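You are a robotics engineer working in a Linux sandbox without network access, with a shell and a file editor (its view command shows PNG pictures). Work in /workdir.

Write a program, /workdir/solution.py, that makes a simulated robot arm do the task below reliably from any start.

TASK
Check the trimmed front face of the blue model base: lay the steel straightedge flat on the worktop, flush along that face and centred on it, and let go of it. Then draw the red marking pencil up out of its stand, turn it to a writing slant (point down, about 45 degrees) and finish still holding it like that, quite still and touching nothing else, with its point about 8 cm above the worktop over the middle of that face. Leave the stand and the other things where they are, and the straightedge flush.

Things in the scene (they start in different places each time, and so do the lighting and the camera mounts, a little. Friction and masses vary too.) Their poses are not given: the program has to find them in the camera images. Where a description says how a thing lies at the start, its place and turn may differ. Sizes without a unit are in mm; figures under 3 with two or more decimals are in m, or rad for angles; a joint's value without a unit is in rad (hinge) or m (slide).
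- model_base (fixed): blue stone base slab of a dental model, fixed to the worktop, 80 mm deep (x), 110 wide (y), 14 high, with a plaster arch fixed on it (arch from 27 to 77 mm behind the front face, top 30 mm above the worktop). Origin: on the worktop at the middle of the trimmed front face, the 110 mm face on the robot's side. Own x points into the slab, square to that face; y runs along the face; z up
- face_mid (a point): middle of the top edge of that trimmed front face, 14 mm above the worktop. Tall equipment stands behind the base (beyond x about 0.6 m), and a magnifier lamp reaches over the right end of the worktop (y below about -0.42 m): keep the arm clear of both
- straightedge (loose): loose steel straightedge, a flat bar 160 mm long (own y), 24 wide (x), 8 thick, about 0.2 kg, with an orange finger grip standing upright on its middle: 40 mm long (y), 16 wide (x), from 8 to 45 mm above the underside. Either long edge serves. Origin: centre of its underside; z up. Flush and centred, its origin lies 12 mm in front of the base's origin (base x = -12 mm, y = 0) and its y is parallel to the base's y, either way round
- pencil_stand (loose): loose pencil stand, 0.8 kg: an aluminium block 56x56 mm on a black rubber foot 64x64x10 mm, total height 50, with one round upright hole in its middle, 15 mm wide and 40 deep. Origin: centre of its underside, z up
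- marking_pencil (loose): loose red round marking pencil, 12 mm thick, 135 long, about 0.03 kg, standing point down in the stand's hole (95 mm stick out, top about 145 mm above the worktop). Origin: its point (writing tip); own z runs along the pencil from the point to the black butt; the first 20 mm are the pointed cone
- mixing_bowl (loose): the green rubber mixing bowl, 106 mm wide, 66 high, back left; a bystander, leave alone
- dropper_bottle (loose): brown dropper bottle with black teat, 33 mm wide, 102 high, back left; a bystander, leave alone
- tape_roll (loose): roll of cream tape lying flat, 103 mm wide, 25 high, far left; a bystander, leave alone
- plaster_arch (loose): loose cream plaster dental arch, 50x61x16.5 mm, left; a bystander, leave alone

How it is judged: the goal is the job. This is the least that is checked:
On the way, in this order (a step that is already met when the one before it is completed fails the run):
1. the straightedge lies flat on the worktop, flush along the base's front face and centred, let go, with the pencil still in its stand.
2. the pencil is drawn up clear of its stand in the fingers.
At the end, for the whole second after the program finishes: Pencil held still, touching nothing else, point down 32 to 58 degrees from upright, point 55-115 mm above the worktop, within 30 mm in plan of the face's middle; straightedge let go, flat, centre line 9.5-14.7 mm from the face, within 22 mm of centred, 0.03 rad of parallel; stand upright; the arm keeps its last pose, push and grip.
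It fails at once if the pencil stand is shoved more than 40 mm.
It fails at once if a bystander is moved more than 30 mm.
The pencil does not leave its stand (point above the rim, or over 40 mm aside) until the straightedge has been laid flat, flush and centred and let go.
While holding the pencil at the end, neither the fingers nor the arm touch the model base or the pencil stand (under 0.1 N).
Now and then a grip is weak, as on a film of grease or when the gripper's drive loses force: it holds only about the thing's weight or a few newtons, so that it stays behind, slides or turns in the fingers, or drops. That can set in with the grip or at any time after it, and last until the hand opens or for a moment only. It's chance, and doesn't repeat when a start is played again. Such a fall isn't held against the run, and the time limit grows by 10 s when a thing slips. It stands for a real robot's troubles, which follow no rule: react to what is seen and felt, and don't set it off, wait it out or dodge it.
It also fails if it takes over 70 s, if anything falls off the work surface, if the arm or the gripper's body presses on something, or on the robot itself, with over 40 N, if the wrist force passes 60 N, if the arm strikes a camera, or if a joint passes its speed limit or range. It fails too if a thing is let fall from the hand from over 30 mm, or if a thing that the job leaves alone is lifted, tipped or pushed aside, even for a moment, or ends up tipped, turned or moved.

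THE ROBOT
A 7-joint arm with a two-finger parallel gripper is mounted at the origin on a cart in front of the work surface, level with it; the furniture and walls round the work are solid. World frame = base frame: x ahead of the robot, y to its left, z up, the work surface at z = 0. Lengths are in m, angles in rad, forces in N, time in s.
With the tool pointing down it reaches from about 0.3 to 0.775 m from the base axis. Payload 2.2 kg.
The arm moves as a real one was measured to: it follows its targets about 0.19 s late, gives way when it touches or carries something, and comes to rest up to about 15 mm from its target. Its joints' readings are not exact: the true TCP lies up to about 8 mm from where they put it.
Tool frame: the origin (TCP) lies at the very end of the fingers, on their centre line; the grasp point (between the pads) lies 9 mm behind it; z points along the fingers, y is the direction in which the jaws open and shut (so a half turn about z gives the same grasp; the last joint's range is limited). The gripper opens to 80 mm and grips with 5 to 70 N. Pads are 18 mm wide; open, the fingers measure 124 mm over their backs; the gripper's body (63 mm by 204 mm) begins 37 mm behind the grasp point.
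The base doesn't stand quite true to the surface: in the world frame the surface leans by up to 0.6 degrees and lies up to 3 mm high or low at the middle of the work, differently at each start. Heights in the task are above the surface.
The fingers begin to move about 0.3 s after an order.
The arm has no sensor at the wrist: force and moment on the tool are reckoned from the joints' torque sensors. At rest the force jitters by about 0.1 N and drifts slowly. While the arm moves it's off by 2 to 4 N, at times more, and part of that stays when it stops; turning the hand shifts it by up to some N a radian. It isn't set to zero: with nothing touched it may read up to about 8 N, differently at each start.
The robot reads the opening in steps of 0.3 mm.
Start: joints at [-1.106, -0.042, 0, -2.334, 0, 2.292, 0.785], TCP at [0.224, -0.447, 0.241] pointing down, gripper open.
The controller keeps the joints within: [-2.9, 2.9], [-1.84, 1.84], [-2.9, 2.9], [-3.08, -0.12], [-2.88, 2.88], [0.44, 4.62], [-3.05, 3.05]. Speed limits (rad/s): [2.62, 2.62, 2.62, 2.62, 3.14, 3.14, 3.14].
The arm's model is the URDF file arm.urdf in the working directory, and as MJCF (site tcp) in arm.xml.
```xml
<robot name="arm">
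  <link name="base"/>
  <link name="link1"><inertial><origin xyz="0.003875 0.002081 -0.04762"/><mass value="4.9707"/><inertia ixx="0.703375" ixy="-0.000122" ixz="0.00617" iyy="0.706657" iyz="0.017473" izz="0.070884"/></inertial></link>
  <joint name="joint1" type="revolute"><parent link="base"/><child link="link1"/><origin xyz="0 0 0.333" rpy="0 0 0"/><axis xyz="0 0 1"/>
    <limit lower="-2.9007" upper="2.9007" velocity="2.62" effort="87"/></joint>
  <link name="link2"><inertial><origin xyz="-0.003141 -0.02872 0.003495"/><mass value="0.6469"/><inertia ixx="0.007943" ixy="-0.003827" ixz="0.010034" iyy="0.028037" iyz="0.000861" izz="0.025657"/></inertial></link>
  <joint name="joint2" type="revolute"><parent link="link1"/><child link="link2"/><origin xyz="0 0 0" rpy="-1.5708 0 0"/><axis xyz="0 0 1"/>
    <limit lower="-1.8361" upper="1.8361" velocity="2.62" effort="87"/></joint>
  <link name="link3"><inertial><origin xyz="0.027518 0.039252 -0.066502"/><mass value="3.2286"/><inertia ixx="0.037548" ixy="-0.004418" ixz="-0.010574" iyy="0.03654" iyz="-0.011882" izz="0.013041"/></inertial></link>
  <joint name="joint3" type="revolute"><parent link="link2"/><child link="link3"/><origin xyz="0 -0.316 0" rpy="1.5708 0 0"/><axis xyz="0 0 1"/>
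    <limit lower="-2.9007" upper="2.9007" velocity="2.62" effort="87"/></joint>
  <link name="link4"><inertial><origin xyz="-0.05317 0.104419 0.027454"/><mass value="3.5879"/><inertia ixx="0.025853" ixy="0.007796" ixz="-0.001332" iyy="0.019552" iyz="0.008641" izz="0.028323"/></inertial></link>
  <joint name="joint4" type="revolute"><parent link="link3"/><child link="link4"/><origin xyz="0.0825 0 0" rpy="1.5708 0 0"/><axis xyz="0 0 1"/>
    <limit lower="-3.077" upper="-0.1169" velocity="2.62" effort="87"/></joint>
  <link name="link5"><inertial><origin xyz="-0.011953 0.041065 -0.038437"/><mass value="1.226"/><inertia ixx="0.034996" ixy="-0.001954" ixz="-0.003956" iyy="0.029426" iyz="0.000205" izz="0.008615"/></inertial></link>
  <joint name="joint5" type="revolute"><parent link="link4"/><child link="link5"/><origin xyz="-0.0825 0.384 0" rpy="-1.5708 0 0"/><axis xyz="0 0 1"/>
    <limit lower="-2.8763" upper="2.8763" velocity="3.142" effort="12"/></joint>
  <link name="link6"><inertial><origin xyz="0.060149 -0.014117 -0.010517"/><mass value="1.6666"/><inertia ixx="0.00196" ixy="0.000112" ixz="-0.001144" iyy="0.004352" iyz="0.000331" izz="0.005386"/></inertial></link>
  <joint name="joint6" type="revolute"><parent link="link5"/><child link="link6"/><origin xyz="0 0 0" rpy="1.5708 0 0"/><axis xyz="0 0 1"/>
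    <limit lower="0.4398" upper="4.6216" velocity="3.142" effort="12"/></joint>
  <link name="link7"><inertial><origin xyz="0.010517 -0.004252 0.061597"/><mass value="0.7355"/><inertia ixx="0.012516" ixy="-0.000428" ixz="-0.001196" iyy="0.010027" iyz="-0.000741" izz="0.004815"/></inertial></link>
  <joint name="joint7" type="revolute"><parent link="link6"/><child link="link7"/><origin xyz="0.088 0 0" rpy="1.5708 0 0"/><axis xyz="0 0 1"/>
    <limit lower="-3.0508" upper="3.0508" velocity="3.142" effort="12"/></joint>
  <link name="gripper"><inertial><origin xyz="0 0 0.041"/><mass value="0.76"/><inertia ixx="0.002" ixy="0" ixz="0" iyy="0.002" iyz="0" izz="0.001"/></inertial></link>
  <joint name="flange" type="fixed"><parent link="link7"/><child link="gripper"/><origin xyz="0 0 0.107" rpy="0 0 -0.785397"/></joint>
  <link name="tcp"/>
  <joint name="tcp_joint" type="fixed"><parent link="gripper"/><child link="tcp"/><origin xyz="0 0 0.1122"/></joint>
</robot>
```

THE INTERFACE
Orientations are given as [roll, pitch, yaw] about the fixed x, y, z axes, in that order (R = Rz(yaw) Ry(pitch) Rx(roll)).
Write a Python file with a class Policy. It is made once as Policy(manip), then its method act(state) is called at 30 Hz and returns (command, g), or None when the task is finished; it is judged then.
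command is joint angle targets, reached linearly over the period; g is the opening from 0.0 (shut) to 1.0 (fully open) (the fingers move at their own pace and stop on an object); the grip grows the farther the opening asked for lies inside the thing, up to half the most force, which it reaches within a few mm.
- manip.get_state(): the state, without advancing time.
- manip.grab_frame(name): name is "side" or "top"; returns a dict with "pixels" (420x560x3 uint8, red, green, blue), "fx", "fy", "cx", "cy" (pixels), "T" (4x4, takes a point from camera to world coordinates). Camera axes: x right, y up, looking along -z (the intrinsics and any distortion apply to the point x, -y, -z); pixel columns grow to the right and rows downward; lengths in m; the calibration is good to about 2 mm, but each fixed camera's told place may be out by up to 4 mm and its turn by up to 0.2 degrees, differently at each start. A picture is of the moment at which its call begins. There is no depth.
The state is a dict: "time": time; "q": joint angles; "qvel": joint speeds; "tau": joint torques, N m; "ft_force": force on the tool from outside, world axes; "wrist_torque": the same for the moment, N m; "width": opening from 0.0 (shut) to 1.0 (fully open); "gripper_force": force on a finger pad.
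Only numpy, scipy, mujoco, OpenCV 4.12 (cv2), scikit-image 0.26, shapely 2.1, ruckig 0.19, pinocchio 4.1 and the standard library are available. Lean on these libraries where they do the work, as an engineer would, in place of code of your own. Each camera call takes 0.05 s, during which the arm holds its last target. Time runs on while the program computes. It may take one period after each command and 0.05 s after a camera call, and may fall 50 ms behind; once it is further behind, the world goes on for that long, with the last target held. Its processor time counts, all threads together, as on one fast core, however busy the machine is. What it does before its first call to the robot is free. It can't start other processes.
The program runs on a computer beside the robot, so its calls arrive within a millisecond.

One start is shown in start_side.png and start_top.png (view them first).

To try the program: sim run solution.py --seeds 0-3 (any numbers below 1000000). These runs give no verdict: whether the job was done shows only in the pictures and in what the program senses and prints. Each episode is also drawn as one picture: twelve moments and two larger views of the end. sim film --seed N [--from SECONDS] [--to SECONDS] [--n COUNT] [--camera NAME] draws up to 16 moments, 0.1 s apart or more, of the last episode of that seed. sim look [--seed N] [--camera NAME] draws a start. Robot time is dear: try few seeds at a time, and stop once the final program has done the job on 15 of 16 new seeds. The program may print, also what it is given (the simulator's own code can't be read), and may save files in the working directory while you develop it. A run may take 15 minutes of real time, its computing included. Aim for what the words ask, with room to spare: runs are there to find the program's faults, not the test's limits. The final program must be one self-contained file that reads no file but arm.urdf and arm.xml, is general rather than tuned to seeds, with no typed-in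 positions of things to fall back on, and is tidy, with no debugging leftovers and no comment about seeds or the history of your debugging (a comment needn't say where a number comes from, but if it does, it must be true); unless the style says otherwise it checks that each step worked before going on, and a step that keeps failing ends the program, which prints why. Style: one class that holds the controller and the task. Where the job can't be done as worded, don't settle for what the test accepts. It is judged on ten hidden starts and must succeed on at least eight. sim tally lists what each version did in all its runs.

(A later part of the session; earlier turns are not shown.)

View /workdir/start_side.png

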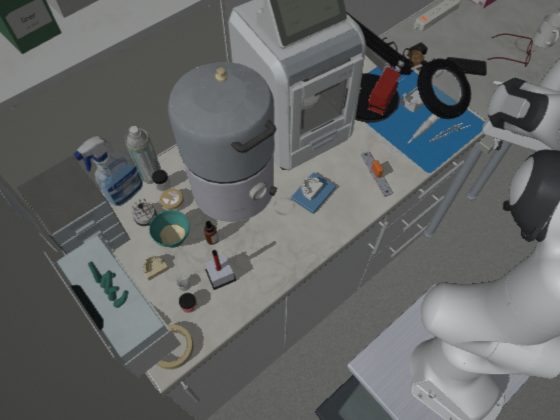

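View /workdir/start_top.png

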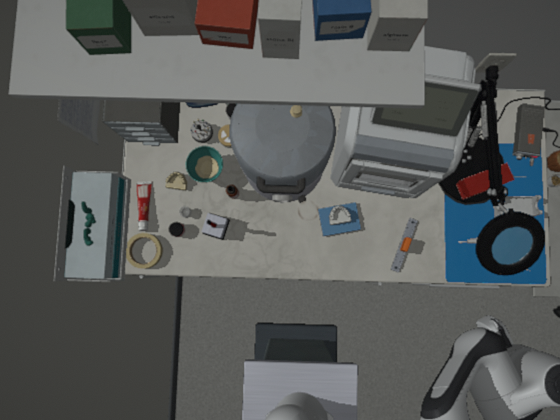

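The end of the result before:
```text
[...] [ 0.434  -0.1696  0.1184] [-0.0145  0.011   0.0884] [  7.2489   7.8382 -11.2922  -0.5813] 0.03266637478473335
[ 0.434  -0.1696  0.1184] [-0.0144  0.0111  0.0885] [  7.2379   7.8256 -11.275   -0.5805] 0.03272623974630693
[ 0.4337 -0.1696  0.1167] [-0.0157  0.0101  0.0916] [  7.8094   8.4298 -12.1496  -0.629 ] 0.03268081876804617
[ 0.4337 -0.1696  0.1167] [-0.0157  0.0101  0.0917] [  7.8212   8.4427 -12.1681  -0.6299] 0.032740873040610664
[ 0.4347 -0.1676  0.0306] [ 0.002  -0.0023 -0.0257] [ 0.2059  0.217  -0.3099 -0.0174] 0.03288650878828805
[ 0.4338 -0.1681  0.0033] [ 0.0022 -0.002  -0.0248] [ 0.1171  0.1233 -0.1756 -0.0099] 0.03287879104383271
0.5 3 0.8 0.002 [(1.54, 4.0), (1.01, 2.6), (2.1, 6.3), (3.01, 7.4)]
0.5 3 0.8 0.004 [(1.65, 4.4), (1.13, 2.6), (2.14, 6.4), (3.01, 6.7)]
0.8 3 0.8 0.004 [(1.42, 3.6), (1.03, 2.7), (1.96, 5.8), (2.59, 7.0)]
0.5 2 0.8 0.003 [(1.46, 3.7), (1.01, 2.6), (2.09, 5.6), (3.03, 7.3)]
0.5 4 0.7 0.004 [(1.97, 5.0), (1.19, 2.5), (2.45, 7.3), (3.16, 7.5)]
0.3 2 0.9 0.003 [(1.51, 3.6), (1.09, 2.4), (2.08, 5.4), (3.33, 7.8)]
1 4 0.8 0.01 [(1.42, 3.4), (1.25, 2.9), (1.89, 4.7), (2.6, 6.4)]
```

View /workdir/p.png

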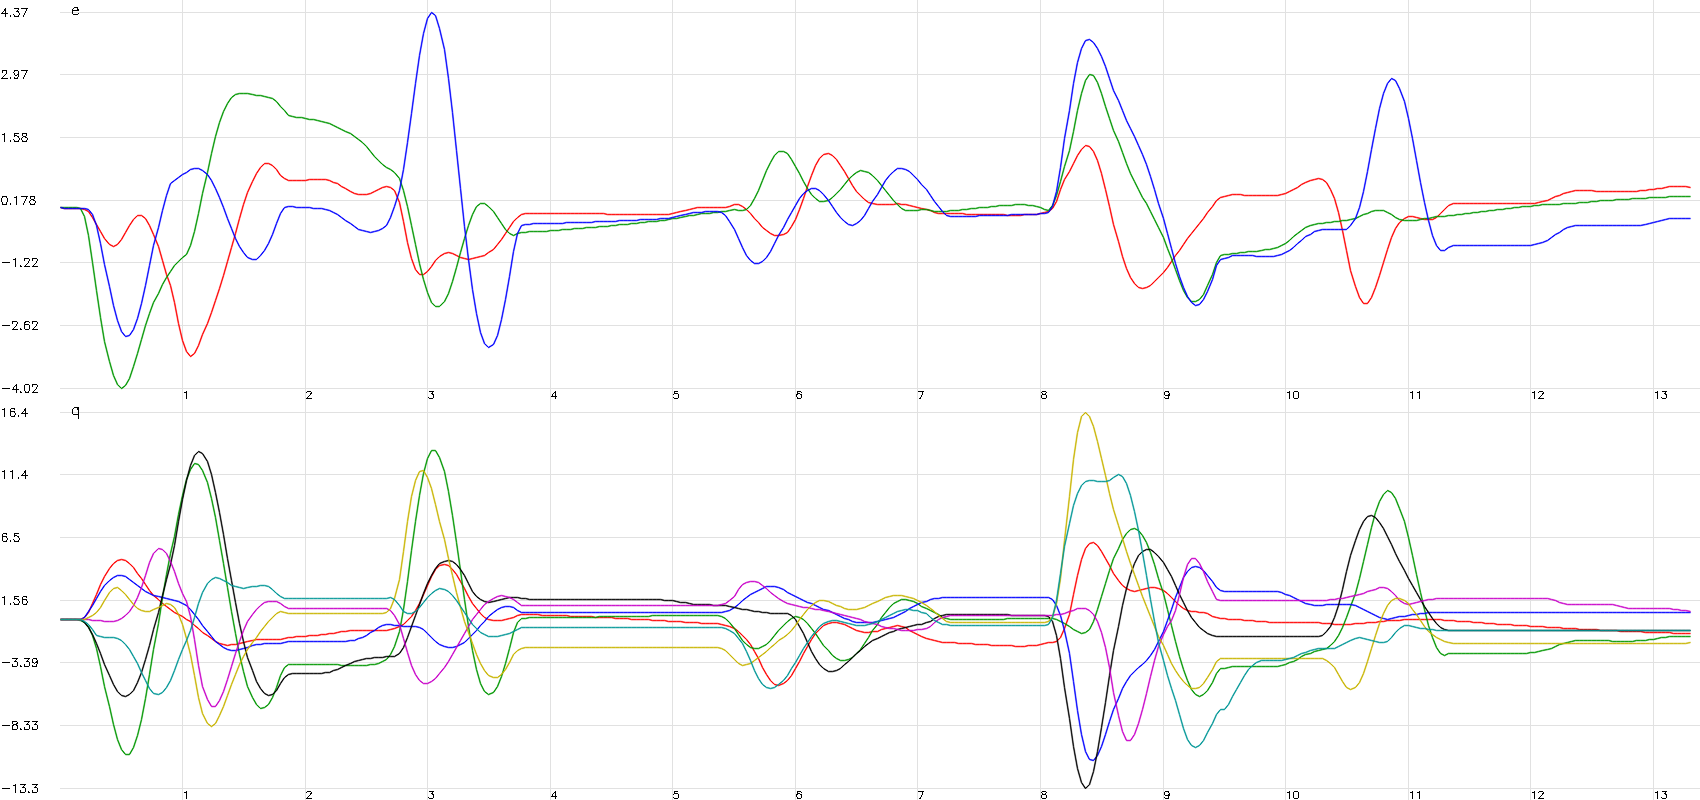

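```bash
cd /workdir; cat > solution.py <<'E'
"""Lay the straightedge flush along the model base, then hold the pencil at a writing slant.

Things are located in the frame of the top camera, with z = 0 on the worktop.  The arm is tied
to that frame by sighting the dark cap on its wrist and by touching the worktop.

A hand pose is [x, y, z, a, b, yaw]: the grasp point, and a hand that points straight down,
is tilted by the rotation vector (a, b, 0) and is then turned about the vertical by yaw.
"""
from collections import deque
from itertools import product
from types import SimpleNamespace

import cv2
import mujoco
import numpy as np
import ruckig
from scipy import ndimage
from scipy.optimize import least_squares

DT = 1 / 30
UP = np.array([0.0, 0.0, 1.0])

# Hand
STROKE = 0.080
PAD = 0.009                    # grasp point behind the TCP
MOMENT_ORIGIN = 0.210          # wrist_torque is taken about a point this far behind the grasp point
CAP_HEIGHT, CAP_RADIUS = 0.266, 0.033   # wrist cap, on the tool axis behind the grasp point

# Servo model, fitted to recorded motion: joint and flange impedance, friction, delay in periods
JOINT_STIFFNESS = np.diag([50.0, 31, 50, 45, 40, 28, 11])
JOINT_DAMPING = np.diag([7.0, 7, 6.4, 9, 4.3, 2.4, 1.4])
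FLANGE_STIFFNESS = np.diag([410.0] * 3 + [18.0] * 3)
FLANGE_DAMPING = np.diag([32.0] * 3 + [2.3] * 3)
FRICTION = np.array([1.0, 1.1, 0.85, 1.1, 0.93, 0.87, 0.36])
DELAY = 3

# Room
EQUIPMENT_X = 0.600            # tall equipment stands beyond this
HANDLE_X, HANDLE_Z = 0.580, 0.310   # its handle sticks out further, above this height
LAMP_X, LAMP_Y = 0.390, -0.420      # the lamp is beyond this x and below this y
SEARCH_X, SEARCH_Y = (0.36, 0.70), (-0.41, 0.46)
PARK = np.array([0.27, -0.27, 0.25, 0.0, 0.0, 0.0])   # hides nothing from the cameras
TRAVEL_Z = 0.200               # grasp point height at which the fingers clear the pencil
ROOM = 0.020                   # clearance that is enough for a plan

# Things
BASE_SIZE = (0.080, 0.110, 0.014)
BAR_HALF_WIDTH, BAR_THICKNESS, BAR_HOLES = 0.012, 0.008, 0.068
GRIP_SIZE, GRIP_TOP, GRIP_HOLD = (0.016, 0.040), 0.045, 0.031
STAND_HEIGHT, HOLE_FLOOR = 0.050, 0.010
PENCIL_LENGTH, PENCIL_WIDTH, PENCIL_HOLD = 0.135, 0.012, 0.108
SLANT, POINT_HEIGHT = np.pi / 4, 0.080


def rotation(vector):
    return cv2.Rodrigues(np.asarray(vector, float))[0]


def hand_axes(pose):
    return rotation(pose[5] * UP) @ rotation([pose[3], pose[4], 0]) @ np.diag([1.0, -1, -1])


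def moved(pose, offset):
    return pose + np.r_[offset, 0, 0, 0]


def half_turn_wrap(angle):
    return (angle + np.pi / 2) % np.pi - np.pi / 2


def placed(points, x, y, yaw):
    return np.asarray(points) @ rotation(yaw * UP).T + [x, y, 0]


def project(frame, points):
    """Pixel coordinates of world points."""
    local = (np.asarray(points) - frame["T"][:3, 3]) @ frame["T"][:3, :3]
    return np.stack([frame["cx"] - frame["fx"] * local[..., 0] / local[..., 2],
                     frame["cy"] + frame["fy"] * local[..., 1] / local[..., 2]], -1)


def along_ray(frame, point, z):
    """The point at height z that the camera sees in line with the given one."""
    eye = frame["T"][:3, 3]
    return eye + (point - eye) * np.asarray((z - eye[2]) / (point[2] - eye[2]))[..., None]


def sample(frame, image, points):
    """Values of an image where the camera sees the world points."""
    pixels = project(frame, points)
    return ndimage.map_coordinates(image, [pixels[..., 1], pixels[..., 0]], order=1)


def inside(outline, pixels):
    """How far, in pixels, each pixel lies inside the convex hull of the outline."""
    hull = outline[cv2.convexHull(outline.astype(np.float32), returnPoints=False)[:, 0]]
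    edges = np.roll(hull, -1, 0) - hull
    normals = edges[:, ::-1] * [-1, 1] / np.linalg.norm(edges, axis=1)[:, None]
    return (pixels @ normals.T - (hull * normals).sum(1)).min(1)


def fit_outline(frame, image, shape, guess, ignore=None):
    """Fit the silhouette of the convex solid shape(*parameters) to where the image is bright.

    Returns the parameters and the correlation between silhouette and image.
    """
    for band in (5.0, 2.5):
        outline = project(frame, shape(*guess))
        low = np.maximum(outline.min(0) - band, 0).astype(int)
        high = np.minimum(outline.max(0) + band + 1, image.shape[::-1]).astype(int)
        pixels = np.mgrid[low[0]:high[0], low[1]:high[1]].reshape(2, -1).T
        pixels = pixels[abs(inside(outline, pixels)) < band]
        if ignore is not None:
            pixels = pixels[inside(project(frame, ignore), pixels) < -1]
        values = image[pixels[:, 1], pixels[:, 0]].astype(float)
        values = (values - values.mean()) / (values.std() + 1e-9)

        def misfit(parameters):
            cover = np.tanh(inside(project(frame, shape(*parameters)), pixels) * 4 / band)
            return (cover - cover.mean()) / (cover.std() + 1e-9) - values

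        fit = least_squares(misfit, guess, x_scale=[0.002, 0.002, 0.03][:len(guess)], max_nfev=15)
        guess = fit.x
    return guess, 1 - np.mean(fit.fun ** 2) / 2


def blobs(frame, image, level, z):
    """Patches of the worktop plan, seen at height z, where the image exceeds the level."""
    step = 0.0015
    plan = np.stack(np.meshgrid(np.arange(*SEARCH_X, step), np.arange(*SEARCH_Y, step), [z]), -1)[:, :, 0]
    mask = (sample(frame, image, plan) > level).astype(np.uint8)
    found = []
    for contour in cv2.findContours(mask, cv2.RETR_EXTERNAL, cv2.CHAIN_APPROX_SIMPLE)[0]:
        points = plan[contour[:, 0, 1], contour[:, 0, 0], :2].astype(np.float32)
        centre, size, angle = cv2.minAreaRect(points)
        found.append(SimpleNamespace(centre=np.r_[centre, z], length=max(size), width=min(size),
                                     heading=np.radians(angle + 90 * (size[1] > size[0]))))
    return found


def box(x_range, y_range, z_range):
    return np.array(list(product(x_range, y_range, z_range)))


def ring(radius, z):
    angles = np.linspace(0, 2 * np.pi, 24, endpoint=False)
    return np.c_[radius * np.cos(angles), radius * np.sin(angles), np.full(24, z)]


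def spheres(points, radius):
    return np.c_[points, np.full(len(points), radius)]


class Policy:
    def __init__(self, manip):
        self.manip = manip
        self.model = mujoco.MjModel.from_xml_path("arm.xml")
        self.data = mujoco.MjData(self.model)
        self.shift = np.zeros(3)       # scene position of the hand minus its joint-reading position
        self.integral = np.zeros(7)
        self.integrating = True
        self.opening = STROKE
        self.held_width = None         # width of the thing in the fingers
        self.side_correction = np.zeros(3)
        self.forces = deque(maxlen=8)
        self.task = self.run()

    def act(self, state):
        self.state = state
        self.forces.append(np.r_[state["ft_force"], state["wrist_torque"]])
        try:
            next(self.task)
        except StopIteration:
            return None
        except RuntimeError as reason:
            print("Giving up:", reason)
            return None
        return self.servo(), float(np.clip(self.opening / STROKE, 0, 1))

    # ------------------------------------------------------------------ kinematics and control

    def forward(self, q):
        """Grasp point (by the joint readings) and hand axes."""
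        self.data.qpos[:] = q
        mujoco.mj_kinematics(self.model, self.data)
        mujoco.mj_comPos(self.model, self.data)
        axes = self.data.site_xmat[0].reshape(3, 3).copy()
        return self.data.site_xpos[0] - PAD * axes[:, 2], axes

    def jacobian(self, point):
        jacobian = np.zeros((6, 7))
        mujoco.mj_jac(self.model, self.data, jacobian[:3], jacobian[3:], point, self.model.nbody - 1)
        return jacobian

    def inverse(self, pose, q=None):
        """Joint angles for a pose, with joints 3 and 5 kept small; None if none are found."""
        if q is None:
            bearing = np.arctan2(pose[1], pose[0])
            q = np.array([bearing, 0.1, 0, -2.3, 0, 2.4, bearing - pose[5] + np.pi / 4])
        goal, goal_axes = pose[:3] - self.shift, hand_axes(pose)
        weights = np.array([0, 0, 1, 0, 0.3, 0, 0])
        for _ in range(30):
            point, axes = self.forward(q)
            error = np.r_[goal - point, cv2.Rodrigues(goal_axes @ axes.T)[0][:, 0]]
            left, gains, right = np.linalg.svd(self.jacobian(point))
            step = right[:6].T @ (left.T @ error * gains / (gains ** 2 + 1e-4))
            free = right[6]
            step -= free * (free * weights @ (q + step)) / (free * weights @ free + 0.15)
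            size = abs(step).max()
            q = q + step / max(1, size / 0.4)
            if size < 2e-4:
                break
        return q if abs(error).max() < 2e-3 else None

    def hand(self):
        """Measured grasp point in the scene, and hand axes."""
        point, axes = self.forward(self.state["q"])
        return point + self.shift, axes

    def restart_reference(self, pose):
        self.pose = pose
        self.reference = deque([self.inverse(pose, self.state["q"])] * DELAY, maxlen=DELAY)

    def servo(self):
        """Joint targets that make the soft, sticky arm follow self.pose."""
        target = self.inverse(self.pose, self.reference[-1])
        if target is None:
            target = self.reference[-1]
        error = self.reference[0] - self.state["q"]
        self.reference.append(target)
        speed = (target - self.reference[-2]) / DT
        acceleration = (target - 2 * self.reference[-2] + self.reference[-3]) / DT ** 2
        self.forward(target)
        mujoco.mj_forward(self.model, self.data)
        torque = np.zeros(7)
        mujoco.mj_mulM(self.model, self.data, torque, acceleration)
        flange = self.jacobian(self.data.xpos[-1])
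        torque += (JOINT_DAMPING + flange.T @ FLANGE_DAMPING @ flange) @ speed
        torque += 0.85 * FRICTION * np.tanh(speed / 0.008 + error / 0.003)
        if self.integrating:
            self.integral = np.clip(self.integral + 2.5 * DT * np.clip(error, -0.006, 0.006), -0.04, 0.04)
        stiffness = JOINT_STIFFNESS + flange.T @ FLANGE_STIFFNESS @ flange
        command = target + 0.7 * np.clip(error, -0.03, 0.03) + self.integral + np.linalg.solve(stiffness, torque)
        return np.clip(command, self.model.jnt_range[:, 0] + 0.02, self.model.jnt_range[:, 1] - 0.02)

    def wrench(self, count=8):
        return np.mean(list(self.forces)[-count:], axis=0)

    def width(self):
        return self.state["width"] * STROKE

    def lost(self):
        return self.held_width is not None and self.width() < self.held_width - 0.004

    def wait(self, seconds):
        for _ in range(round(seconds / DT)):
            yield

    def settle(self, tolerance=0.001, patience=1.0):
        yield from self.wait(0.2)
        for _ in range(round(patience / DT)):
            if np.linalg.norm(self.hand()[0] - self.pose[:3]) < tolerance:
                break
            yield

    def move(self, goal, speed=0.4, stop=None):
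        """Move in a straight line.  Returns False if stop() cut the move short."""
        start, span = self.pose, goal - self.pose
        distance, turn = np.linalg.norm(span[:3]), np.linalg.norm(span[3:])
        if distance + turn < 1e-5:
            return True
        order, progress = ruckig.InputParameter(1), ruckig.OutputParameter(1)
        order.target_position = [1.0]
        order.max_velocity = [1 / max(distance / speed, turn / 1.4)]
        order.max_acceleration = [1 / max(distance / 0.8, turn / 3.0)]
        order.max_jerk = [5 * order.max_acceleration[0]]
        timer, result = ruckig.Ruckig(1, DT), ruckig.Result.Working
        while result == ruckig.Result.Working:
            if stop is not None and stop():
                return False
            result = timer.update(order, progress)
            progress.pass_to_input(order)
            self.pose = start + progress.new_position[0] * span
            yield
        return True

    def follow(self, route, speed=0.4):
        """Move through free space.  Returns False if the thing in the fingers is lost."""
        for goal in route:
            before = self.wrench()[:3]

            def struck():
                return np.linalg.norm(self.wrench(2)[:3] - before) > 22

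            start = self.pose
            if not (yield from self.move(goal, speed, struck)):
                yield from self.move(self.pose + 0.3 * (start - self.pose), 0.1)
                raise RuntimeError("the arm ran into something")
            if self.lost():
                return False
        return True

    def feel(self, offset, speed, force):
        """Move by the offset until the force resists it.  Returns whether that happened."""
        before, integral = self.wrench()[:3], self.integral
        direction = offset / np.linalg.norm(offset)
        if (yield from self.move(moved(self.pose, offset), speed,
                                 lambda: (before - self.wrench(2)[:3]) @ direction > force)):
            return False
        self.integral = integral
        self.restart_reference(moved(self.pose, direction * ((self.hand()[0] - self.pose[:3]) @ direction)))
        return True

    def set_fingers(self, opening):
        """Order an opening and wait until the fingers have come to rest."""
        self.opening = opening
        yield from self.wait(0.45)
        widths = deque(maxlen=5)
        while len(widths) < 5 or np.ptp(widths) > 0.0005:
            widths.append(self.width())
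            yield

    def release(self, opening):
        self.held_width = None
        yield from self.set_fingers(opening)
        self.integrating = True

    def correct_shift(self, change):
        """Revise the hand's place in the scene without moving it."""
        self.shift = self.shift + change
        self.pose = moved(self.pose, change)

    # ------------------------------------------------------------------------------- vision

    def look(self):
        self.top, self.side = self.picture("top"), self.picture("side")
        self.side["T"][:3, 3] += self.side_correction

    def picture(self, name):
        frame = dict(self.manip.grab_frame(name))
        red, green, blue = np.moveaxis(frame["pixels"].astype(np.float32), -1, 0)
        frame.update(T=np.array(frame["T"], float), r=red, g=green, b=blue,
                     red=np.maximum(red - np.maximum(green, blue) - abs(green - blue), 0))
        return frame

    def find_base(self):
        """Middle of the front face and the base's yaw; also aligns the side camera with the top one."""
        depth, length, height = BASE_SIZE
        slab = box((0, depth), (-length / 2, length / 2), (0, height))
        arch = box((0.025, 0.079), (-0.034, 0.034), (height, 0.032))
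        top_blue, side_blue = ((f["b"] - f["r"]) / (f["b"] + f["r"] + 20) for f in (self.top, self.side))
        patches = [patch for level in (0.06, 0.10, 0.14, 0.18) for patch in blobs(self.top, top_blue, level, height)
                   if abs(patch.length - length) < 0.012 and abs(patch.width - depth) < 0.012]
        if not patches:
            raise RuntimeError("the model base is not in sight")
        patch = min(patches, key=lambda p: abs(p.length - length) + abs(p.width - depth))
        yaw = half_turn_wrap(patch.heading - np.pi / 2)
        guess = np.r_[placed([-depth / 2, 0, 0], *patch.centre[:2], yaw)[:2], yaw]
        top, side = (fit_outline(frame, blue, lambda *pose: placed(slab, *pose), guess, placed(arch, *guess))[0]
                     for frame, blue in ((self.top, top_blue), (self.side, side_blue)))
        self.side_correction = np.r_[top[:2] - side[:2], 0]
        self.side["T"][:3, 3] += self.side_correction
        return np.r_[top[:2], 0], (top[2] + side[2]) / 2

    def fit_bar_holes(self, frame, centre, yaws):
        """Straightedge pose that puts its two dark holes on dark dots, and the fainter dot's contrast."""
        brightness = np.log(frame["g"] + 10)
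        dots = cv2.GaussianBlur(brightness, (0, 0), 1.6) - cv2.GaussianBlur(brightness, (0, 0), 0.8)
        offsets = np.arange(-0.005, 0.0051, 0.001)
        poses = np.array(list(product(centre[0] + offsets, centre[1] + offsets, yaws)))
        spacing = np.array([0.98, 1.0, 1.02]) * BAR_HOLES

        def contrast(poses, half):
            middle = np.c_[poses[:, :2], np.full(len(poses), centre[2] + BAR_THICKNESS)]
            arm = half * np.c_[-np.sin(poses[:, 2]), np.cos(poses[:, 2]), np.zeros(len(poses))]
            return np.minimum(sample(frame, dots, middle + arm), sample(frame, dots, middle - arm))

        scores = np.max([contrast(poses, half) for half in spacing], axis=0)
        best = poses[scores.argmax()]
        holes = placed([[0, side * BAR_HOLES, centre[2] + BAR_THICKNESS] for side in (1, -1)], *best)
        patch = box(np.arange(-0.005, 0.0051, 0.0005), np.arange(-0.005, 0.0051, 0.0005), [0])
        for _ in range(3):
            weights = sample(frame, dots, holes[:, None] + patch)
            weights = np.maximum(weights - 0.3 * weights.max(1, keepdims=True), 1e-9)
            holes = holes + weights @ patch / weights.sum(1, keepdims=True)
        along = holes[0] - holes[1]
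        return np.r_[holes.mean(0)[:2], centre[2]], np.arctan2(-along[0], along[1]), scores.max()

    def find_bar(self):
        """Origin and yaw of the straightedge, found by its orange grip and the holes near its ends."""
        top_orange, side_orange = (np.minimum(f["r"] - f["g"], 1.5 * (f["g"] - f["b"])) for f in (self.top, self.side))
        found = []
        for patch in blobs(self.top, top_orange, 35, GRIP_TOP):
            if not (0.030 < patch.length < 0.058 and 0.009 < patch.width < 0.032):
                continue
            heights = np.arange(GRIP_TOP, GRIP_TOP + 0.035, 0.001)
            seen = sample(self.side, side_orange, along_ray(self.top, patch.centre, heights))
            yaws = patch.heading - np.pi / 2 + np.arange(-0.3, 0.3, 0.012)
            centre, yaw, contrast = self.fit_bar_holes(self.top, patch.centre * [1, 1, 0], yaws)
            side_yaw = self.fit_bar_holes(self.side, centre, yaw + np.arange(-0.036, 0.04, 0.012))[1]
            if abs(half_turn_wrap(side_yaw - yaw)) < 0.02:
                yaw += half_turn_wrap(side_yaw - yaw) / 2
            found.append((contrast, centre, half_turn_wrap(yaw)))
        if not found or max(f[0] for f in found) < 0.03:
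            raise RuntimeError("the straightedge is not in sight, or does not lie grip up")
        return max(found, key=lambda f: f[0])[1:]

    def find_standing_pencil(self):
        """Foot of the stand's axis, if the pencil stands in it."""
        places = box(np.arange(*SEARCH_X, 0.003), np.arange(*SEARCH_Y, 0.003), [0])
        heights = np.linspace(STAND_HEIGHT + 0.008, 0.125, 7)[:, None, None] * UP
        red = np.sort(sample(self.side, cv2.dilate(self.side["red"], np.ones((3, 3))), places + heights), 0)[1]
        green = self.top["g"]
        dark = 1 - green / (cv2.morphologyEx(green, cv2.MORPH_CLOSE, np.ones((9, 9))) + 1)
        score = red * sample(self.top, dark, places + heights + 0.008 * UP).min(0)
        if score.max() < 6:
            return None
        place = places[score.argmax()]
        shaft = np.r_[ring(PENCIL_WIDTH / 2, STAND_HEIGHT), ring(PENCIL_WIDTH / 2, HOLE_FLOOR + PENCIL_LENGTH)]
        darkest = sample(self.top, dark, place + heights).max()
        fit, _ = fit_outline(self.top, np.clip(dark / darkest, 0.55, 0.9), lambda x, y: shaft + [x, y, 0], place[:2])
        return np.r_[fit, 0]

    def find_bystanders(self, known):
        """Upright cylinders [x, y, radius, height] round the bowl and the bottle."""
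        r, g, b = (self.top[channel] for channel in "rgb")
        bowls = [np.r_[patch.centre[:2], patch.length / 2 + 0.003, 0.066]
                 for patch in blobs(self.top, np.minimum(g - r, 3 * (g - b) + 30), 20, 0.055) if patch.width > 0.06]
        bottles = [np.r_[patch.centre[:2], 0.022, 0.102]
                   for patch in blobs(self.top, (r - g) / (r + g + 20), 0.12, 0.060)
                   if 0.015 < patch.length < 0.055
                   and all(np.linalg.norm((patch.centre - place)[:2]) > 0.035 for place in known)]
        return bowls + bottles

    def sight_wrist(self):
        """Correct the hand's place in plan by where the top camera sees the wrist cap."""
        frame = self.picture("top")
        point, axes = self.hand()
        cap = point + ring(CAP_RADIUS, -CAP_HEIGHT) @ axes.T
        darkest = np.median(sample(frame, frame["g"], (cap + cap.mean(0)) / 2))
        dark = -np.clip(frame["g"], darkest + 10, darkest + 40)
        offset, match = fit_outline(frame, dark, lambda x, y: cap + [x, y, 0], np.zeros(2))
        if match > 0.8 and np.linalg.norm(offset + self.shift[:2]) < 0.02:
            self.correct_shift(np.r_[offset, 0])

    # ----------------------------------------------------------------------------- planning

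    def body(self, q, opening, load=None):
        """Spheres [x, y, z, radius] that cover the forearm, the hand and what it carries."""
        point, axes = self.forward(q)
        finger = opening / 2
        hand = [spheres(box((-0.01, 0.01), np.linspace(-0.08, 0.08, 7), (-0.059, -0.090)), 0.022),
                spheres(box([0], (-0.065, 0.065), [-0.125]), 0.025),
                spheres(box([0], [0], (-0.13, -0.17, -0.21, -0.24)), 0.048),
                spheres(box([0], (-finger - 0.011, finger + 0.011), [-0.024]), 0.011),
                spheres(box([0], (-finger - 0.007, finger + 0.007), [0]), 0.009)]
        hand = np.concatenate(hand if load is None else hand + [load])
        hand[:, :3] = point + hand[:, :3] @ axes.T
        forearm = np.array([[0, 0, 0, 0.06], [0, 0.08, 0, 0.055], [0, 0.08, -0.08, 0.045],
                            [0, 0.04, -0.17, 0.06], [0, 0, -0.27, 0.065], [0, 0, -0.384, 0.08]])
        link = self.data.body("link5")
        forearm[:, :3] = link.xpos + forearm[:, :3] @ link.xmat.reshape(3, 3).T
        return np.r_[forearm, hand] + np.r_[self.shift, 0]

    def clearance(self, route, opening, obstacles, load=None, enough=-np.inf):
        """Least clearance along the route; joints near their limits count as lack of it."""
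        poses = [route[0]]
        for start, end in zip(route, route[1:]):
            steps = int(np.ceil(np.linalg.norm((end - start) * [1, 1, 1, 0.2, 0.2, 0.12]) / 0.035))
            poses += list(np.linspace(start, end, steps + 1)[1:])
        cylinders = np.array(obstacles)
        least, q = np.inf, None
        for pose in poses:
            previous, q = q, self.inverse(pose, q)
            if q is None or (previous is not None and abs(q - previous).max() > 0.45):
                return -1.0
            x, y, z, radius = self.body(q, opening, load).T
            aside = np.hypot(x[:, None] - cylinders[:, 0], y[:, None] - cylinders[:, 1]) - cylinders[:, 2]
            gaps = [EQUIPMENT_X - x, self.corner_gap(HANDLE_X - x, HANDLE_Z - z),
                    self.corner_gap(LAMP_X - x, y - LAMP_Y), np.where(radius > 0.02, z, 1),
                    self.corner_gap(aside, z[:, None] - cylinders[:, 3]).min(1)]
            joint_room = min((q - self.model.jnt_range[:, 0]).min(), (self.model.jnt_range[:, 1] - q).min(), q[5] - 1)
            least = min(least, (np.min(gaps, axis=0) - radius).min(), 0.5 * (joint_room - 0.15))
            if least < enough:
                break
        return least

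    @staticmethod
    def corner_gap(first, second):
        """Signed distance to the region where both gaps are negative."""
        return np.hypot(np.maximum(first, 0), np.maximum(second, 0)) + np.minimum(np.maximum(first, second), 0)

    def plan_route(self, start, goal, heights, opening, obstacles, load=None):
        """Up, across and down; higher up, or drawn back towards the robot, if that is clearer."""
        enough = min(ROOM, *(self.clearance([end], opening, obstacles, load) - 0.002 for end in (start, goal)))
        best = (-np.inf, None)
        for height, lane in product(heights, (1.0, 0.45, 0.39, 0.33)):
            ends = [np.r_[end[:2], max(end[2], height), end[3:]] for end in (start, goal)]
            route = [ends[0], *(np.r_[min(end[0], lane), end[1:]] for end in ends), ends[1], goal]
            room = self.clearance([start] + route, opening, obstacles, load, best[0])
            if room > best[0]:
                best = (room, route)
            if room >= enough:
                break
        return best

    @staticmethod
    def choose(options, clearance):
        """Of (cost, plan) options, the best trade between cost and lack of clearance."""
        best = (np.inf, -np.inf, None)
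        for cost, plan in sorted(options, key=lambda option: option[0]):
            if cost >= best[0]:
                break
            room = clearance(plan)
            cost += 300 * max(ROOM - room, 0)
            if cost < best[0]:
                best = (cost, room, plan)
        return best[1:]

    def obstacles(self, pencil=True):
        arch = np.r_[placed([0.055, 0, 0], *self.face[:2], self.face_yaw)[:2], 0.022, 0.028]
        stand = [np.r_[self.stand[:2], 0.040, STAND_HEIGHT]]
        if pencil:
            stand.append(np.r_[self.stand[:2], 0.008, HOLE_FLOOR + PENCIL_LENGTH])
        return [arch] + stand + self.bystanders

    def travel(self, goal):
        """Take the empty hand to a pose."""
        room, route = self.plan_route(self.pose, goal, [TRAVEL_Z], self.opening, self.obstacles())
        if room < -0.03:
            raise RuntimeError("no clear way for the hand")
        yield from self.follow(route)

    def step_back_and_look(self):
        yield from self.travel(PARK)
        yield from self.wait(0.1)
        self.look()

    # ------------------------------------------------------------------------- straightedge

    def plan_bar(self, centre, yaw):
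        """Grasp across or along the grip, and the matching pose just in front of the face.

        If no grasp has room at both ends, the straightedge is set down further out, to be grasped anew.
        """
        obstacles = self.obstacles()
        options = []
        for quarter, lean, half_turns, gap in product(range(-2, 4), (0, -0.3, 0.3, -0.55, 0.55), (-1, 0, 1), (0, 0.06)):
            lengthwise = quarter % 2 == 0
            spot = placed([-BAR_HALF_WIDTH - gap, 0, GRIP_HOLD], *self.face[:2], self.face_yaw)
            if (lean and not lengthwise) or (gap and spot[0] < 0.42):
                continue
            turn = half_turn_wrap(self.face_yaw - yaw) + half_turns * np.pi
            pick = np.r_[centre + GRIP_HOLD * UP, 0, lean, yaw + quarter * np.pi / 2]
            plan = SimpleNamespace(pick=pick, place=np.r_[spot, 0, lean, pick[5] + turn], flush=not gap,
                                   width=GRIP_SIZE[lengthwise], opening=GRIP_SIZE[lengthwise] + 0.028)
            cost = 0.6 * lengthwise + 4 * abs(lean) + 0.5 * abs(turn) + 0.1 * abs(pick[5] - 0.5) + 70 * gap
            options.append((cost, plan))
        _, plan = self.choose(options, lambda plan: min(
            self.clearance([moved(end, 0.06 * UP), end], plan.opening, obstacles) for end in (plan.pick, plan.place)))
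        bar = placed(box([0], np.linspace(-0.07, 0.07, 7), [0.012 - GRIP_HOLD]), 0, 0, yaw)
        load = spheres(bar @ hand_axes(plan.pick), 0.013)
        self.inward = placed([1, 0, 0], 0, 0, self.face_yaw)
        lifted, above = moved(plan.pick, 0.045 * UP), moved(plan.place, 0.045 * UP - 0.016 * self.inward * plan.flush)
        heights = [GRIP_HOLD + lift for lift in (0.045, 0.085, 0.125, 0.170)]
        room, route = self.plan_route(lifted, above, heights, plan.width, obstacles[1:], load)
        if room < -0.03:
            raise RuntimeError("no clear way for the straightedge")
        plan.route = [lifted] + route
        return plan

    def move_bar(self, plan):
        """One try at carrying the straightedge to its place; ends with the hand open above it."""
        self.opening = plan.opening
        yield from self.travel(moved(plan.pick, 0.045 * UP))
        yield from self.settle(0.002, 0.3)
        self.sight_wrist()
        yield from self.move(moved(plan.pick, 0.028 * UP))
        if not (yield from self.feel(-0.028 * UP, 0.04, 8)):
            yield from self.settle()
            self.integrating = False
            yield from self.set_fingers(0)
            self.integrating = True
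            if abs(self.width() - plan.width) < 0.003:
                self.held_width = plan.width
                if (yield from self.follow(plan.route, 0.3)):
                    yield from self.set_bar_down(plan)
        if self.lost():
            print("The straightedge slipped out of the fingers.")
        yield from self.release(plan.opening - 0.006)
        yield from self.move(moved(self.pose, 0.045 * UP), 0.15)

    def set_bar_down(self, plan):
        yield from self.move(moved(self.pose, -0.018 * UP))
        yield from self.settle(0.002, 0.3)
        self.sight_wrist()
        yield from self.move(np.r_[plan.route[-1][:2], self.pose[2:]])
        landed = yield from self.feel(-0.040 * UP, 0.025, 8)
        if not landed or self.lost():
            return
        misjudged = GRIP_HOLD - self.hand()[0][2]
        if abs(misjudged) < 0.003:
            self.correct_shift(misjudged * UP)
        if plan.flush:
            yield from self.move(moved(self.pose, 0.0015 * UP))
            yield from self.wait(0.35)
            free = self.wrench(4)
            if (yield from self.feel(0.030 * self.inward, 0.02, 6)):
                yield from self.seat_bar(free)
            yield from self.move(moved(self.pose, -0.002 * UP))
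        self.integrating = False
        yield from self.wait(0.2)

    def seat_bar(self, free):
        """Press the straightedge on the face, and turn it while only one corner of the face bears."""
        self.integrating = False
        for _ in range(round(1.2 / DT)):
            force, moment = np.split(self.wrench(3) - free, 2)
            twist = (moment - np.cross(MOMENT_ORIGIN * self.hand()[1][:, 2], force))[2]
            advance = np.clip(0.001 * (6 + force @ self.inward), -0.005, 0.005)
            turn = 0.12 * (twist - np.clip(twist, -0.1, 0.1))
            self.pose = self.pose + DT * np.r_[advance * self.inward, 0, 0, turn]
            yield

    def bar_is_flush(self, centre, yaw):
        ahead, aside, _ = (centre - self.face) @ rotation(self.face_yaw * UP)
        gap, skew = -ahead - BAR_HALF_WIDTH, half_turn_wrap(yaw - self.face_yaw)
        print(f"Straightedge: gap {gap * 1e3:.1f} mm, off centre {aside * 1e3:.1f} mm, skew {skew:.3f} rad")
        return abs(gap) < 0.0016 and abs(aside) < 0.010 and abs(skew) < 0.018

    def lay_bar(self):
        """Move the straightedge until the cameras show it flush and centred."""
        for tries in range(6):
            bar = self.find_bar()
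            if self.bar_is_flush(*bar):
                return
            if tries < 5:
                yield from self.move_bar(self.plan_bar(*bar))
                yield from self.step_back_and_look()
        raise RuntimeError("the straightedge would not lie flush")

    # ------------------------------------------------------------------------------- pencil

    def plan_standing_grasp(self):
        point = self.stand + (HOLE_FLOOR + PENCIL_HOLD) * UP
        options = [(4 * abs(lean) + 0.15 * abs(yaw), np.r_[point, 0, lean, yaw])
                   for lean, yaw in product((0, -0.25, 0.25, -0.5, 0.5), np.arange(-1.6, 1.7, 0.2))]
        return self.choose(options, lambda pose: self.clearance(
            [moved(pose, 0.085 * UP), pose], 0.036, self.obstacles(pencil=False)))[1]

    def pinch(self):
        """Close slowly and lightly, so that the fingers cannot lever the stand over."""
        while self.opening > PENCIL_WIDTH - 0.004 and self.state["gripper_force"] < 3:
            self.opening -= DT * (0.03 if self.opening > PENCIL_WIDTH + 0.001 else 0.002)
            yield
        yield from self.wait(0.5)

    def draw_pencil(self):
        """One try at drawing the pencil out of its stand."""
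        grasp = self.plan_standing_grasp()
        self.opening = 0.036
        yield from self.travel(moved(grasp, 0.060 * UP))
        yield from self.settle(0.002, 0.3)
        self.sight_wrist()
        yield from self.move(moved(grasp, 0.045 * UP))
        yield from self.feel(-0.045 * UP, 0.04, 5)
        yield from self.settle(0.0007)
        yield from self.pinch()
        self.pencil = SimpleNamespace(point=(self.stand + HOLE_FLOOR * UP - self.hand()[0]) @ self.hand()[1], axis=UP @ self.hand()[1])
        yield from self.feel(0.048 * UP, 0.03, 5)
        self.opening = 0
        self.held_width = PENCIL_WIDTH
        yield from self.move(moved(grasp, 0.085 * UP), 0.1)
        return not self.lost()

    def pencil_spheres(self):
        return spheres(self.pencil.point + np.linspace(0.005, 0.08, 5)[:, None] * self.pencil.axis, 0.007)

    def hidden_share(self, frame, pose):
        """Share of the pencil's free length that the arm would hide from a camera."""
        body = self.body(self.inverse(pose), PENCIL_WIDTH)
        marks = pose[:3] + self.pencil_spheres()[:, :3] @ hand_axes(pose).T
        rays = frame["T"][:3, 3] - marks
        rays /= np.linalg.norm(rays, axis=1, keepdims=True)
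        offsets = body[:, None, :3] - marks
        misses = np.linalg.norm(np.cross(offsets, rays), axis=2) - body[:, 3:]
        return np.mean(misses.min(0) < 0.005)

    def plan_writing_pose(self):
        """A clear pose that slants the pencil, best with it lying on a pad and in the cameras' view."""
        options = []
        sizes = np.arange(0, 1.0, 0.02)
        for direction in np.arange(12) * np.pi / 6:
            tilts = sizes[:, None] * [np.cos(direction), np.sin(direction)]
            errors = [abs(np.arccos(hand_axes(np.r_[0, 0, 0, tilt, 0])[2] @ self.pencil.axis) - SLANT) for tilt in tilts]
            if min(errors) > 0.015:
                continue
            for yaw in np.arange(-2.1, 3.2, 0.3):
                pose = np.r_[0, 0, 0, tilts[np.argmin(errors)], yaw]
                axes = hand_axes(pose)
                pose[:3] = self.face + POINT_HEIGHT * UP - axes @ self.pencil.point
                swing = abs(np.cross(axes @ self.pencil.axis, UP) @ axes[:, 1])
                options.append((1.5 * swing + 0.3 * abs(yaw - self.pose[5]), pose))
        obstacles, load = self.obstacles(pencil=False), self.pencil_spheres()

        def clearance(pose):
            room = self.clearance([pose], PENCIL_WIDTH, obstacles, load)
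            if room < 0:
                return room - 0.02
            hidden = [self.hidden_share(frame, pose) for frame in (self.top, self.side)]
            return min(room, ROOM) - 0.015 * min(hidden) - 0.004 * max(hidden)

        pose = self.choose(options, clearance)[1]
        return self.plan_route(self.pose, pose, (0, 0.24), PENCIL_WIDTH, obstacles, load)

    def present_pencil(self):
        room, route = self.plan_writing_pose()
        yield from self.follow(route, 0.25)
        yield from self.settle(0.002)
        self.integrating = False
        yield from self.wait(0.4)
        self.look()

    # --------------------------------------------------------------------------------- task

    def survey(self):
        self.look()
        self.face, self.face_yaw = self.find_base()
        self.stand = self.find_standing_pencil()
        if self.stand is None:
            raise RuntimeError("the pencil is not in sight in its stand")
        self.bystanders = self.find_bystanders([self.stand, self.find_bar()[0]])

    def run(self):
        point, axes = self.hand()
        self.restart_reference(np.r_[point, 0, 0, np.arctan2(axes[1, 0], axes[0, 0])])
        self.survey()
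        yield from self.lay_bar()
        yield from self.draw_pencil()
        yield from self.present_pencil()
E
cat > off.py <<'E'
import sys,time,numpy as np,cv2
from view import load,fs,proj
import solution as S
np.set_printoptions(precision=4,suppress=True,linewidth=200)
class Fake:
    def __init__(s,d):s.d=d
    def grab_frame(s,n):return s.d[n][0]
def make(i):
    d=load(i);p=S.Policy(Fake(d));p.state=d['st'];pt,ax=p.hand();p.restart_reference(np.r_[pt,0,0,-1.106]);return p
if __name__=='__main__':
  ims=[]
  for i in range(int(sys.argv[1]),len(fs)):
    p=make(i);t=time.process_time();p.survey();b=p.find_bar();t1=time.process_time()
    print(i,'face',p.face[:2],round(p.face_yaw,3),'corr',p.side_correction[:2]*1e3,'bar',b[0],round(b[1],3),'stand',p.stand[:2],len(p.bystanders),round(t1-t,2))
    pl=p.plan_bar(*b);t2=time.process_time()
    print('   bar w',pl.width,pl.flush,'lean',pl.pick[4],'yaws',pl.pick[5].round(2),pl.place[5].round(2),'room',[round(float(p.clearance([e],pl.opening,p.obstacles())),3) for e in(pl.pick,pl.place)],'h',pl.route[2][2].round(3),'lane',pl.route[2][0].round(2),round(t2-t1,2))
    g=p.plan_standing_grasp();t3=time.process_time();ax=S.hand_axes(g)
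    p.pencil=S.SimpleNamespace(point=-.108*S.UP@ax,axis=S.UP@ax);p.pose=S.moved(g,.085*S.UP);room,r=p.plan_writing_pose()
    print('   pen',g[3:],round(p.clearance([p.pose,g],.036,p.obstacles(False)),3),round(t3-t2,2),'end',r[-1],round(room,3),[float(p.hidden_share(f,r[-1])) for f in(p.top,p.side)],round(time.process_time()-t3,2))
    f=p.top;im=cv2.resize(f['pixels'][130:290,130:460],None,fx=2,fy=2,interpolation=cv2.INTER_CUBIC)
    def dr(P,c):cv2.polylines(im,[((proj(f,P)-[130,130]+.25)*2*16).astype('i4')],True,c,1,cv2.LINE_AA,4)
    dr(S.placed([[0,-.055,.014],[0,.055,.014],[.08,.055,.014],[.08,-.055,.014]],*p.face[:2],p.face_yaw),(255,0,0))
    dr(S.placed([[-.012,-.08,.008],[-.012,.08,.008],[.012,.08,.008],[.012,-.08,.008]],*b[0][:2],b[1]),(255,0,255))
    for o in p.obstacles():dr(S.ring(o[2],o[3])+[*o[:2],0],(255,255,0))
    ims.append(im)
  while len(ims)%3:ims.append(im*0)
  cv2.imwrite('z.png',np.vstack([np.hstack(ims[i:i+3]) for i in range(0,len(ims),3)])[...,::-1])
E
OMP_NUM_THREADS=1 python3 off.py 0
```

View /workdir/z.png

```text
0 face [ 0.4609 -0.0104] -0.318 corr [ 5.5347 -3.622 ] bar [0.5379 0.1527 0.    ] -0.027 stand [ 0.5398 -0.3041] 1 0.14
   bar w 0.04 True lean -0.3 yaws -0.03 -0.32 room [0.046, 0.048] h 0.076 lane 0.54 0.03
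   pen [ 0.  -0.5 -0.4] 0.025 0.09 end [ 0.4464 -0.0849  0.1568  0.8141 -0.47   -0.3   ] 0.025 [0.2, 0.0] 0.05
1 face [ 0.4305 -0.0281] 0.296 corr [-3.4443  8.0038] bar [0.4086 0.211  0.    ] 0.083 stand [ 0.5503 -0.26  ] 1 0.14
   bar w 0.04 True lean 0.0 yaws 0.08 0.3 room [0.068, 0.048] h 0.076 lane 0.41 0.02
   pen [ 0.  -0.5 -0. ] 0.033 0.08 end [ 0.4387 -0.1035  0.1568  0.8141 -0.47    0.    ] 0.038 [0.2, 0.0] 0.05
2 face [ 0.4989 -0.0448] 0.056 corr [-1.4404 -1.1797] bar [0.4113 0.1549 0.    ] 0.033 stand [ 0.527  -0.2884] 2 0.16
   bar w 0.04 True lean 0.0 yaws 0.03 0.06 room [0.068, 0.048] h 0.076 lane 0.41 0.02
   pen [ 0.   -0.25 -0.  ] 0.03 0.02 end [ 0.5055 -0.1203  0.157   0.7621 -0.44    0.3   ] 0.03 [0.0, 0.0] 0.05
3 face [ 0.5067 -0.0549] -0.266 corr [-1.1879 -6.4127] bar [0.5421 0.2233 0.    ] 0.456 stand [ 0.534  -0.2235] 1 0.14
   bar w 0.04 True lean -0.55 yaws 0.46 -0.27 room [0.021, 0.048] h 0.076 lane 0.54 0.07
   pen [ 0.   -0.25 -0.  ] 0.03 0.02 end [ 0.5133 -0.1304  0.157   0.7621 -0.44    0.3   ] 0.027 [0.0, 0.0] 0.04
4 face [0.473  0.0458] -0.275 corr [-5.5536  2.9321] bar [0.4912 0.1585 0.    ] 1.302 stand [ 0.539 -0.198] 3 0.14
   bar w 0.016 True lean 0.0 yaws -0.27 1.3 room [0.049, 0.007] h 0.076 lane 0.49 0.13
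   pen [ 0.   -0.25 -0.  ] 0.025 0.02 end [ 0.457  -0.0283  0.157   0.7621 -0.44    0.    ] 0.025 [0.2, 0.0] 0.06
5 face [ 0.526  -0.0228] -0.135 corr [-2.3907  0.6205] bar [ 0.482  -0.3189  0.    ] -0.75 stand [0.4313 0.3311] 3 0.14
   bar w 0.04 True lean -0.3 yaws -0.75 -0.13 room [0.026, 0.048] h 0.076 lane 0.48 0.04
   pen [ 0.  0. -0.] 0.049 0.0 end [ 0.5036 -0.0954  0.1568  0.78    0.     -0.3   ] 0.038 [0.4, 0.0] 0.07
6 face [ 0.4555 -0.0147] -0.081 corr [-3.2542 -1.5509] bar [ 0.5171 -0.2752  0.    ] 0.278 stand [0.5064 0.1676] 1 0.14
   bar w 0.04 True lean -0.3 yaws 0.28 -0.08 room [0.036, 0.048] h 0.076 lane 0.52 0.03
   pen [ 0.  0. -0.] 0.026 0.0 end [ 0.4555 -0.0906  0.1568  0.78    0.      0.    ] 0.026 [0.2, 0.0] 0.04
7 face [ 0.4339 -0.0999] -0.181 corr [ 0.6558 -0.2055] bar [0.4798 0.1164 0.    ] 0.201 stand [ 0.5507 -0.2133] 3 0.13
   bar w 0.04 True lean 0.0 yaws 0.2 -0.18 room [0.06, 0.048] h 0.076 lane 0.48 0.02
   pen [ 0.  -0.5  0.2] 0.02 0.08 end [ 0.4421 -0.1754  0.1568  0.8141 -0.47    0.    ] 0.031 [0.0, 0.0] 0.03
8 face [ 0.4926 -0.0308] 0.188 corr [ 5.9562 -4.8882] bar [ 0.5156 -0.2071  0.    ] 0.118 stand [0.5297 0.1138] 3 0.13
   bar w 0.04 True lean 0.0 yaws 0.12 0.19 room [0.027, 0.039] h 0.076 lane 0.52 0.02
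   pen [ 0.   -0.25 -0.  ] 0.034 0.02 end [ 0.4992 -0.1063  0.157   0.7621 -0.44    0.3   ] 0.033 [0.0, 0.0] 0.05
9 face [ 0.4193 -0.0433] 0.191 corr [-2.2281  7.6292] bar [ 0.497 -0.332  0.   ] -1.027 stand [0.4651 0.2415] 2 0.13
   bar w 0.04 True lean -0.55 yaws -1.03 0.19 room [0.024, 0.048] h 0.076 lane 0.45 0.15
   pen [ 0.  0. -0.] 0.054 0.0 end [ 0.4193 -0.1192  0.1568  0.78    0.      0.    ] 0.037 [0.2, 0.0] 0.05
10 face [ 0.4497 -0.18  ] -0.23 corr [ 0.0039 -2.6373] bar [0.5436 0.176  0.    ] 0.122 stand [ 0.4955 -0.3289] 1 0.13
   bar w 0.04 True lean -0.3 yaws 0.12 -0.23 room [0.032, 0.048] h 0.076 lane 0.54 0.03
   pen [ 0.   -0.25 -0.8 ] 0.017 0.08 end [ 0.3947 -0.2321  0.157   0.7621 -0.44   -0.6   ] 0.017 [0.0, 0.0] 0.04
11 face [ 0.4484 -0.1048] -0.308 corr [-11.9524  -1.6666] bar [ 0.4716 -0.2333  0.    ] -1.515 stand [0.4506 0.1137] 3 0.14
   bar w 0.04 True lean 0.0 yaws 1.63 2.83 room [0.026, 0.048] h 0.076 lane 0.47 0.02
   pen [ 0.  0. -0.] 0.059 0.0 end [ 0.4484 -0.1808  0.1568  0.78    0.      0.    ] 0.022 [0.2, 0.0] 0.04
```

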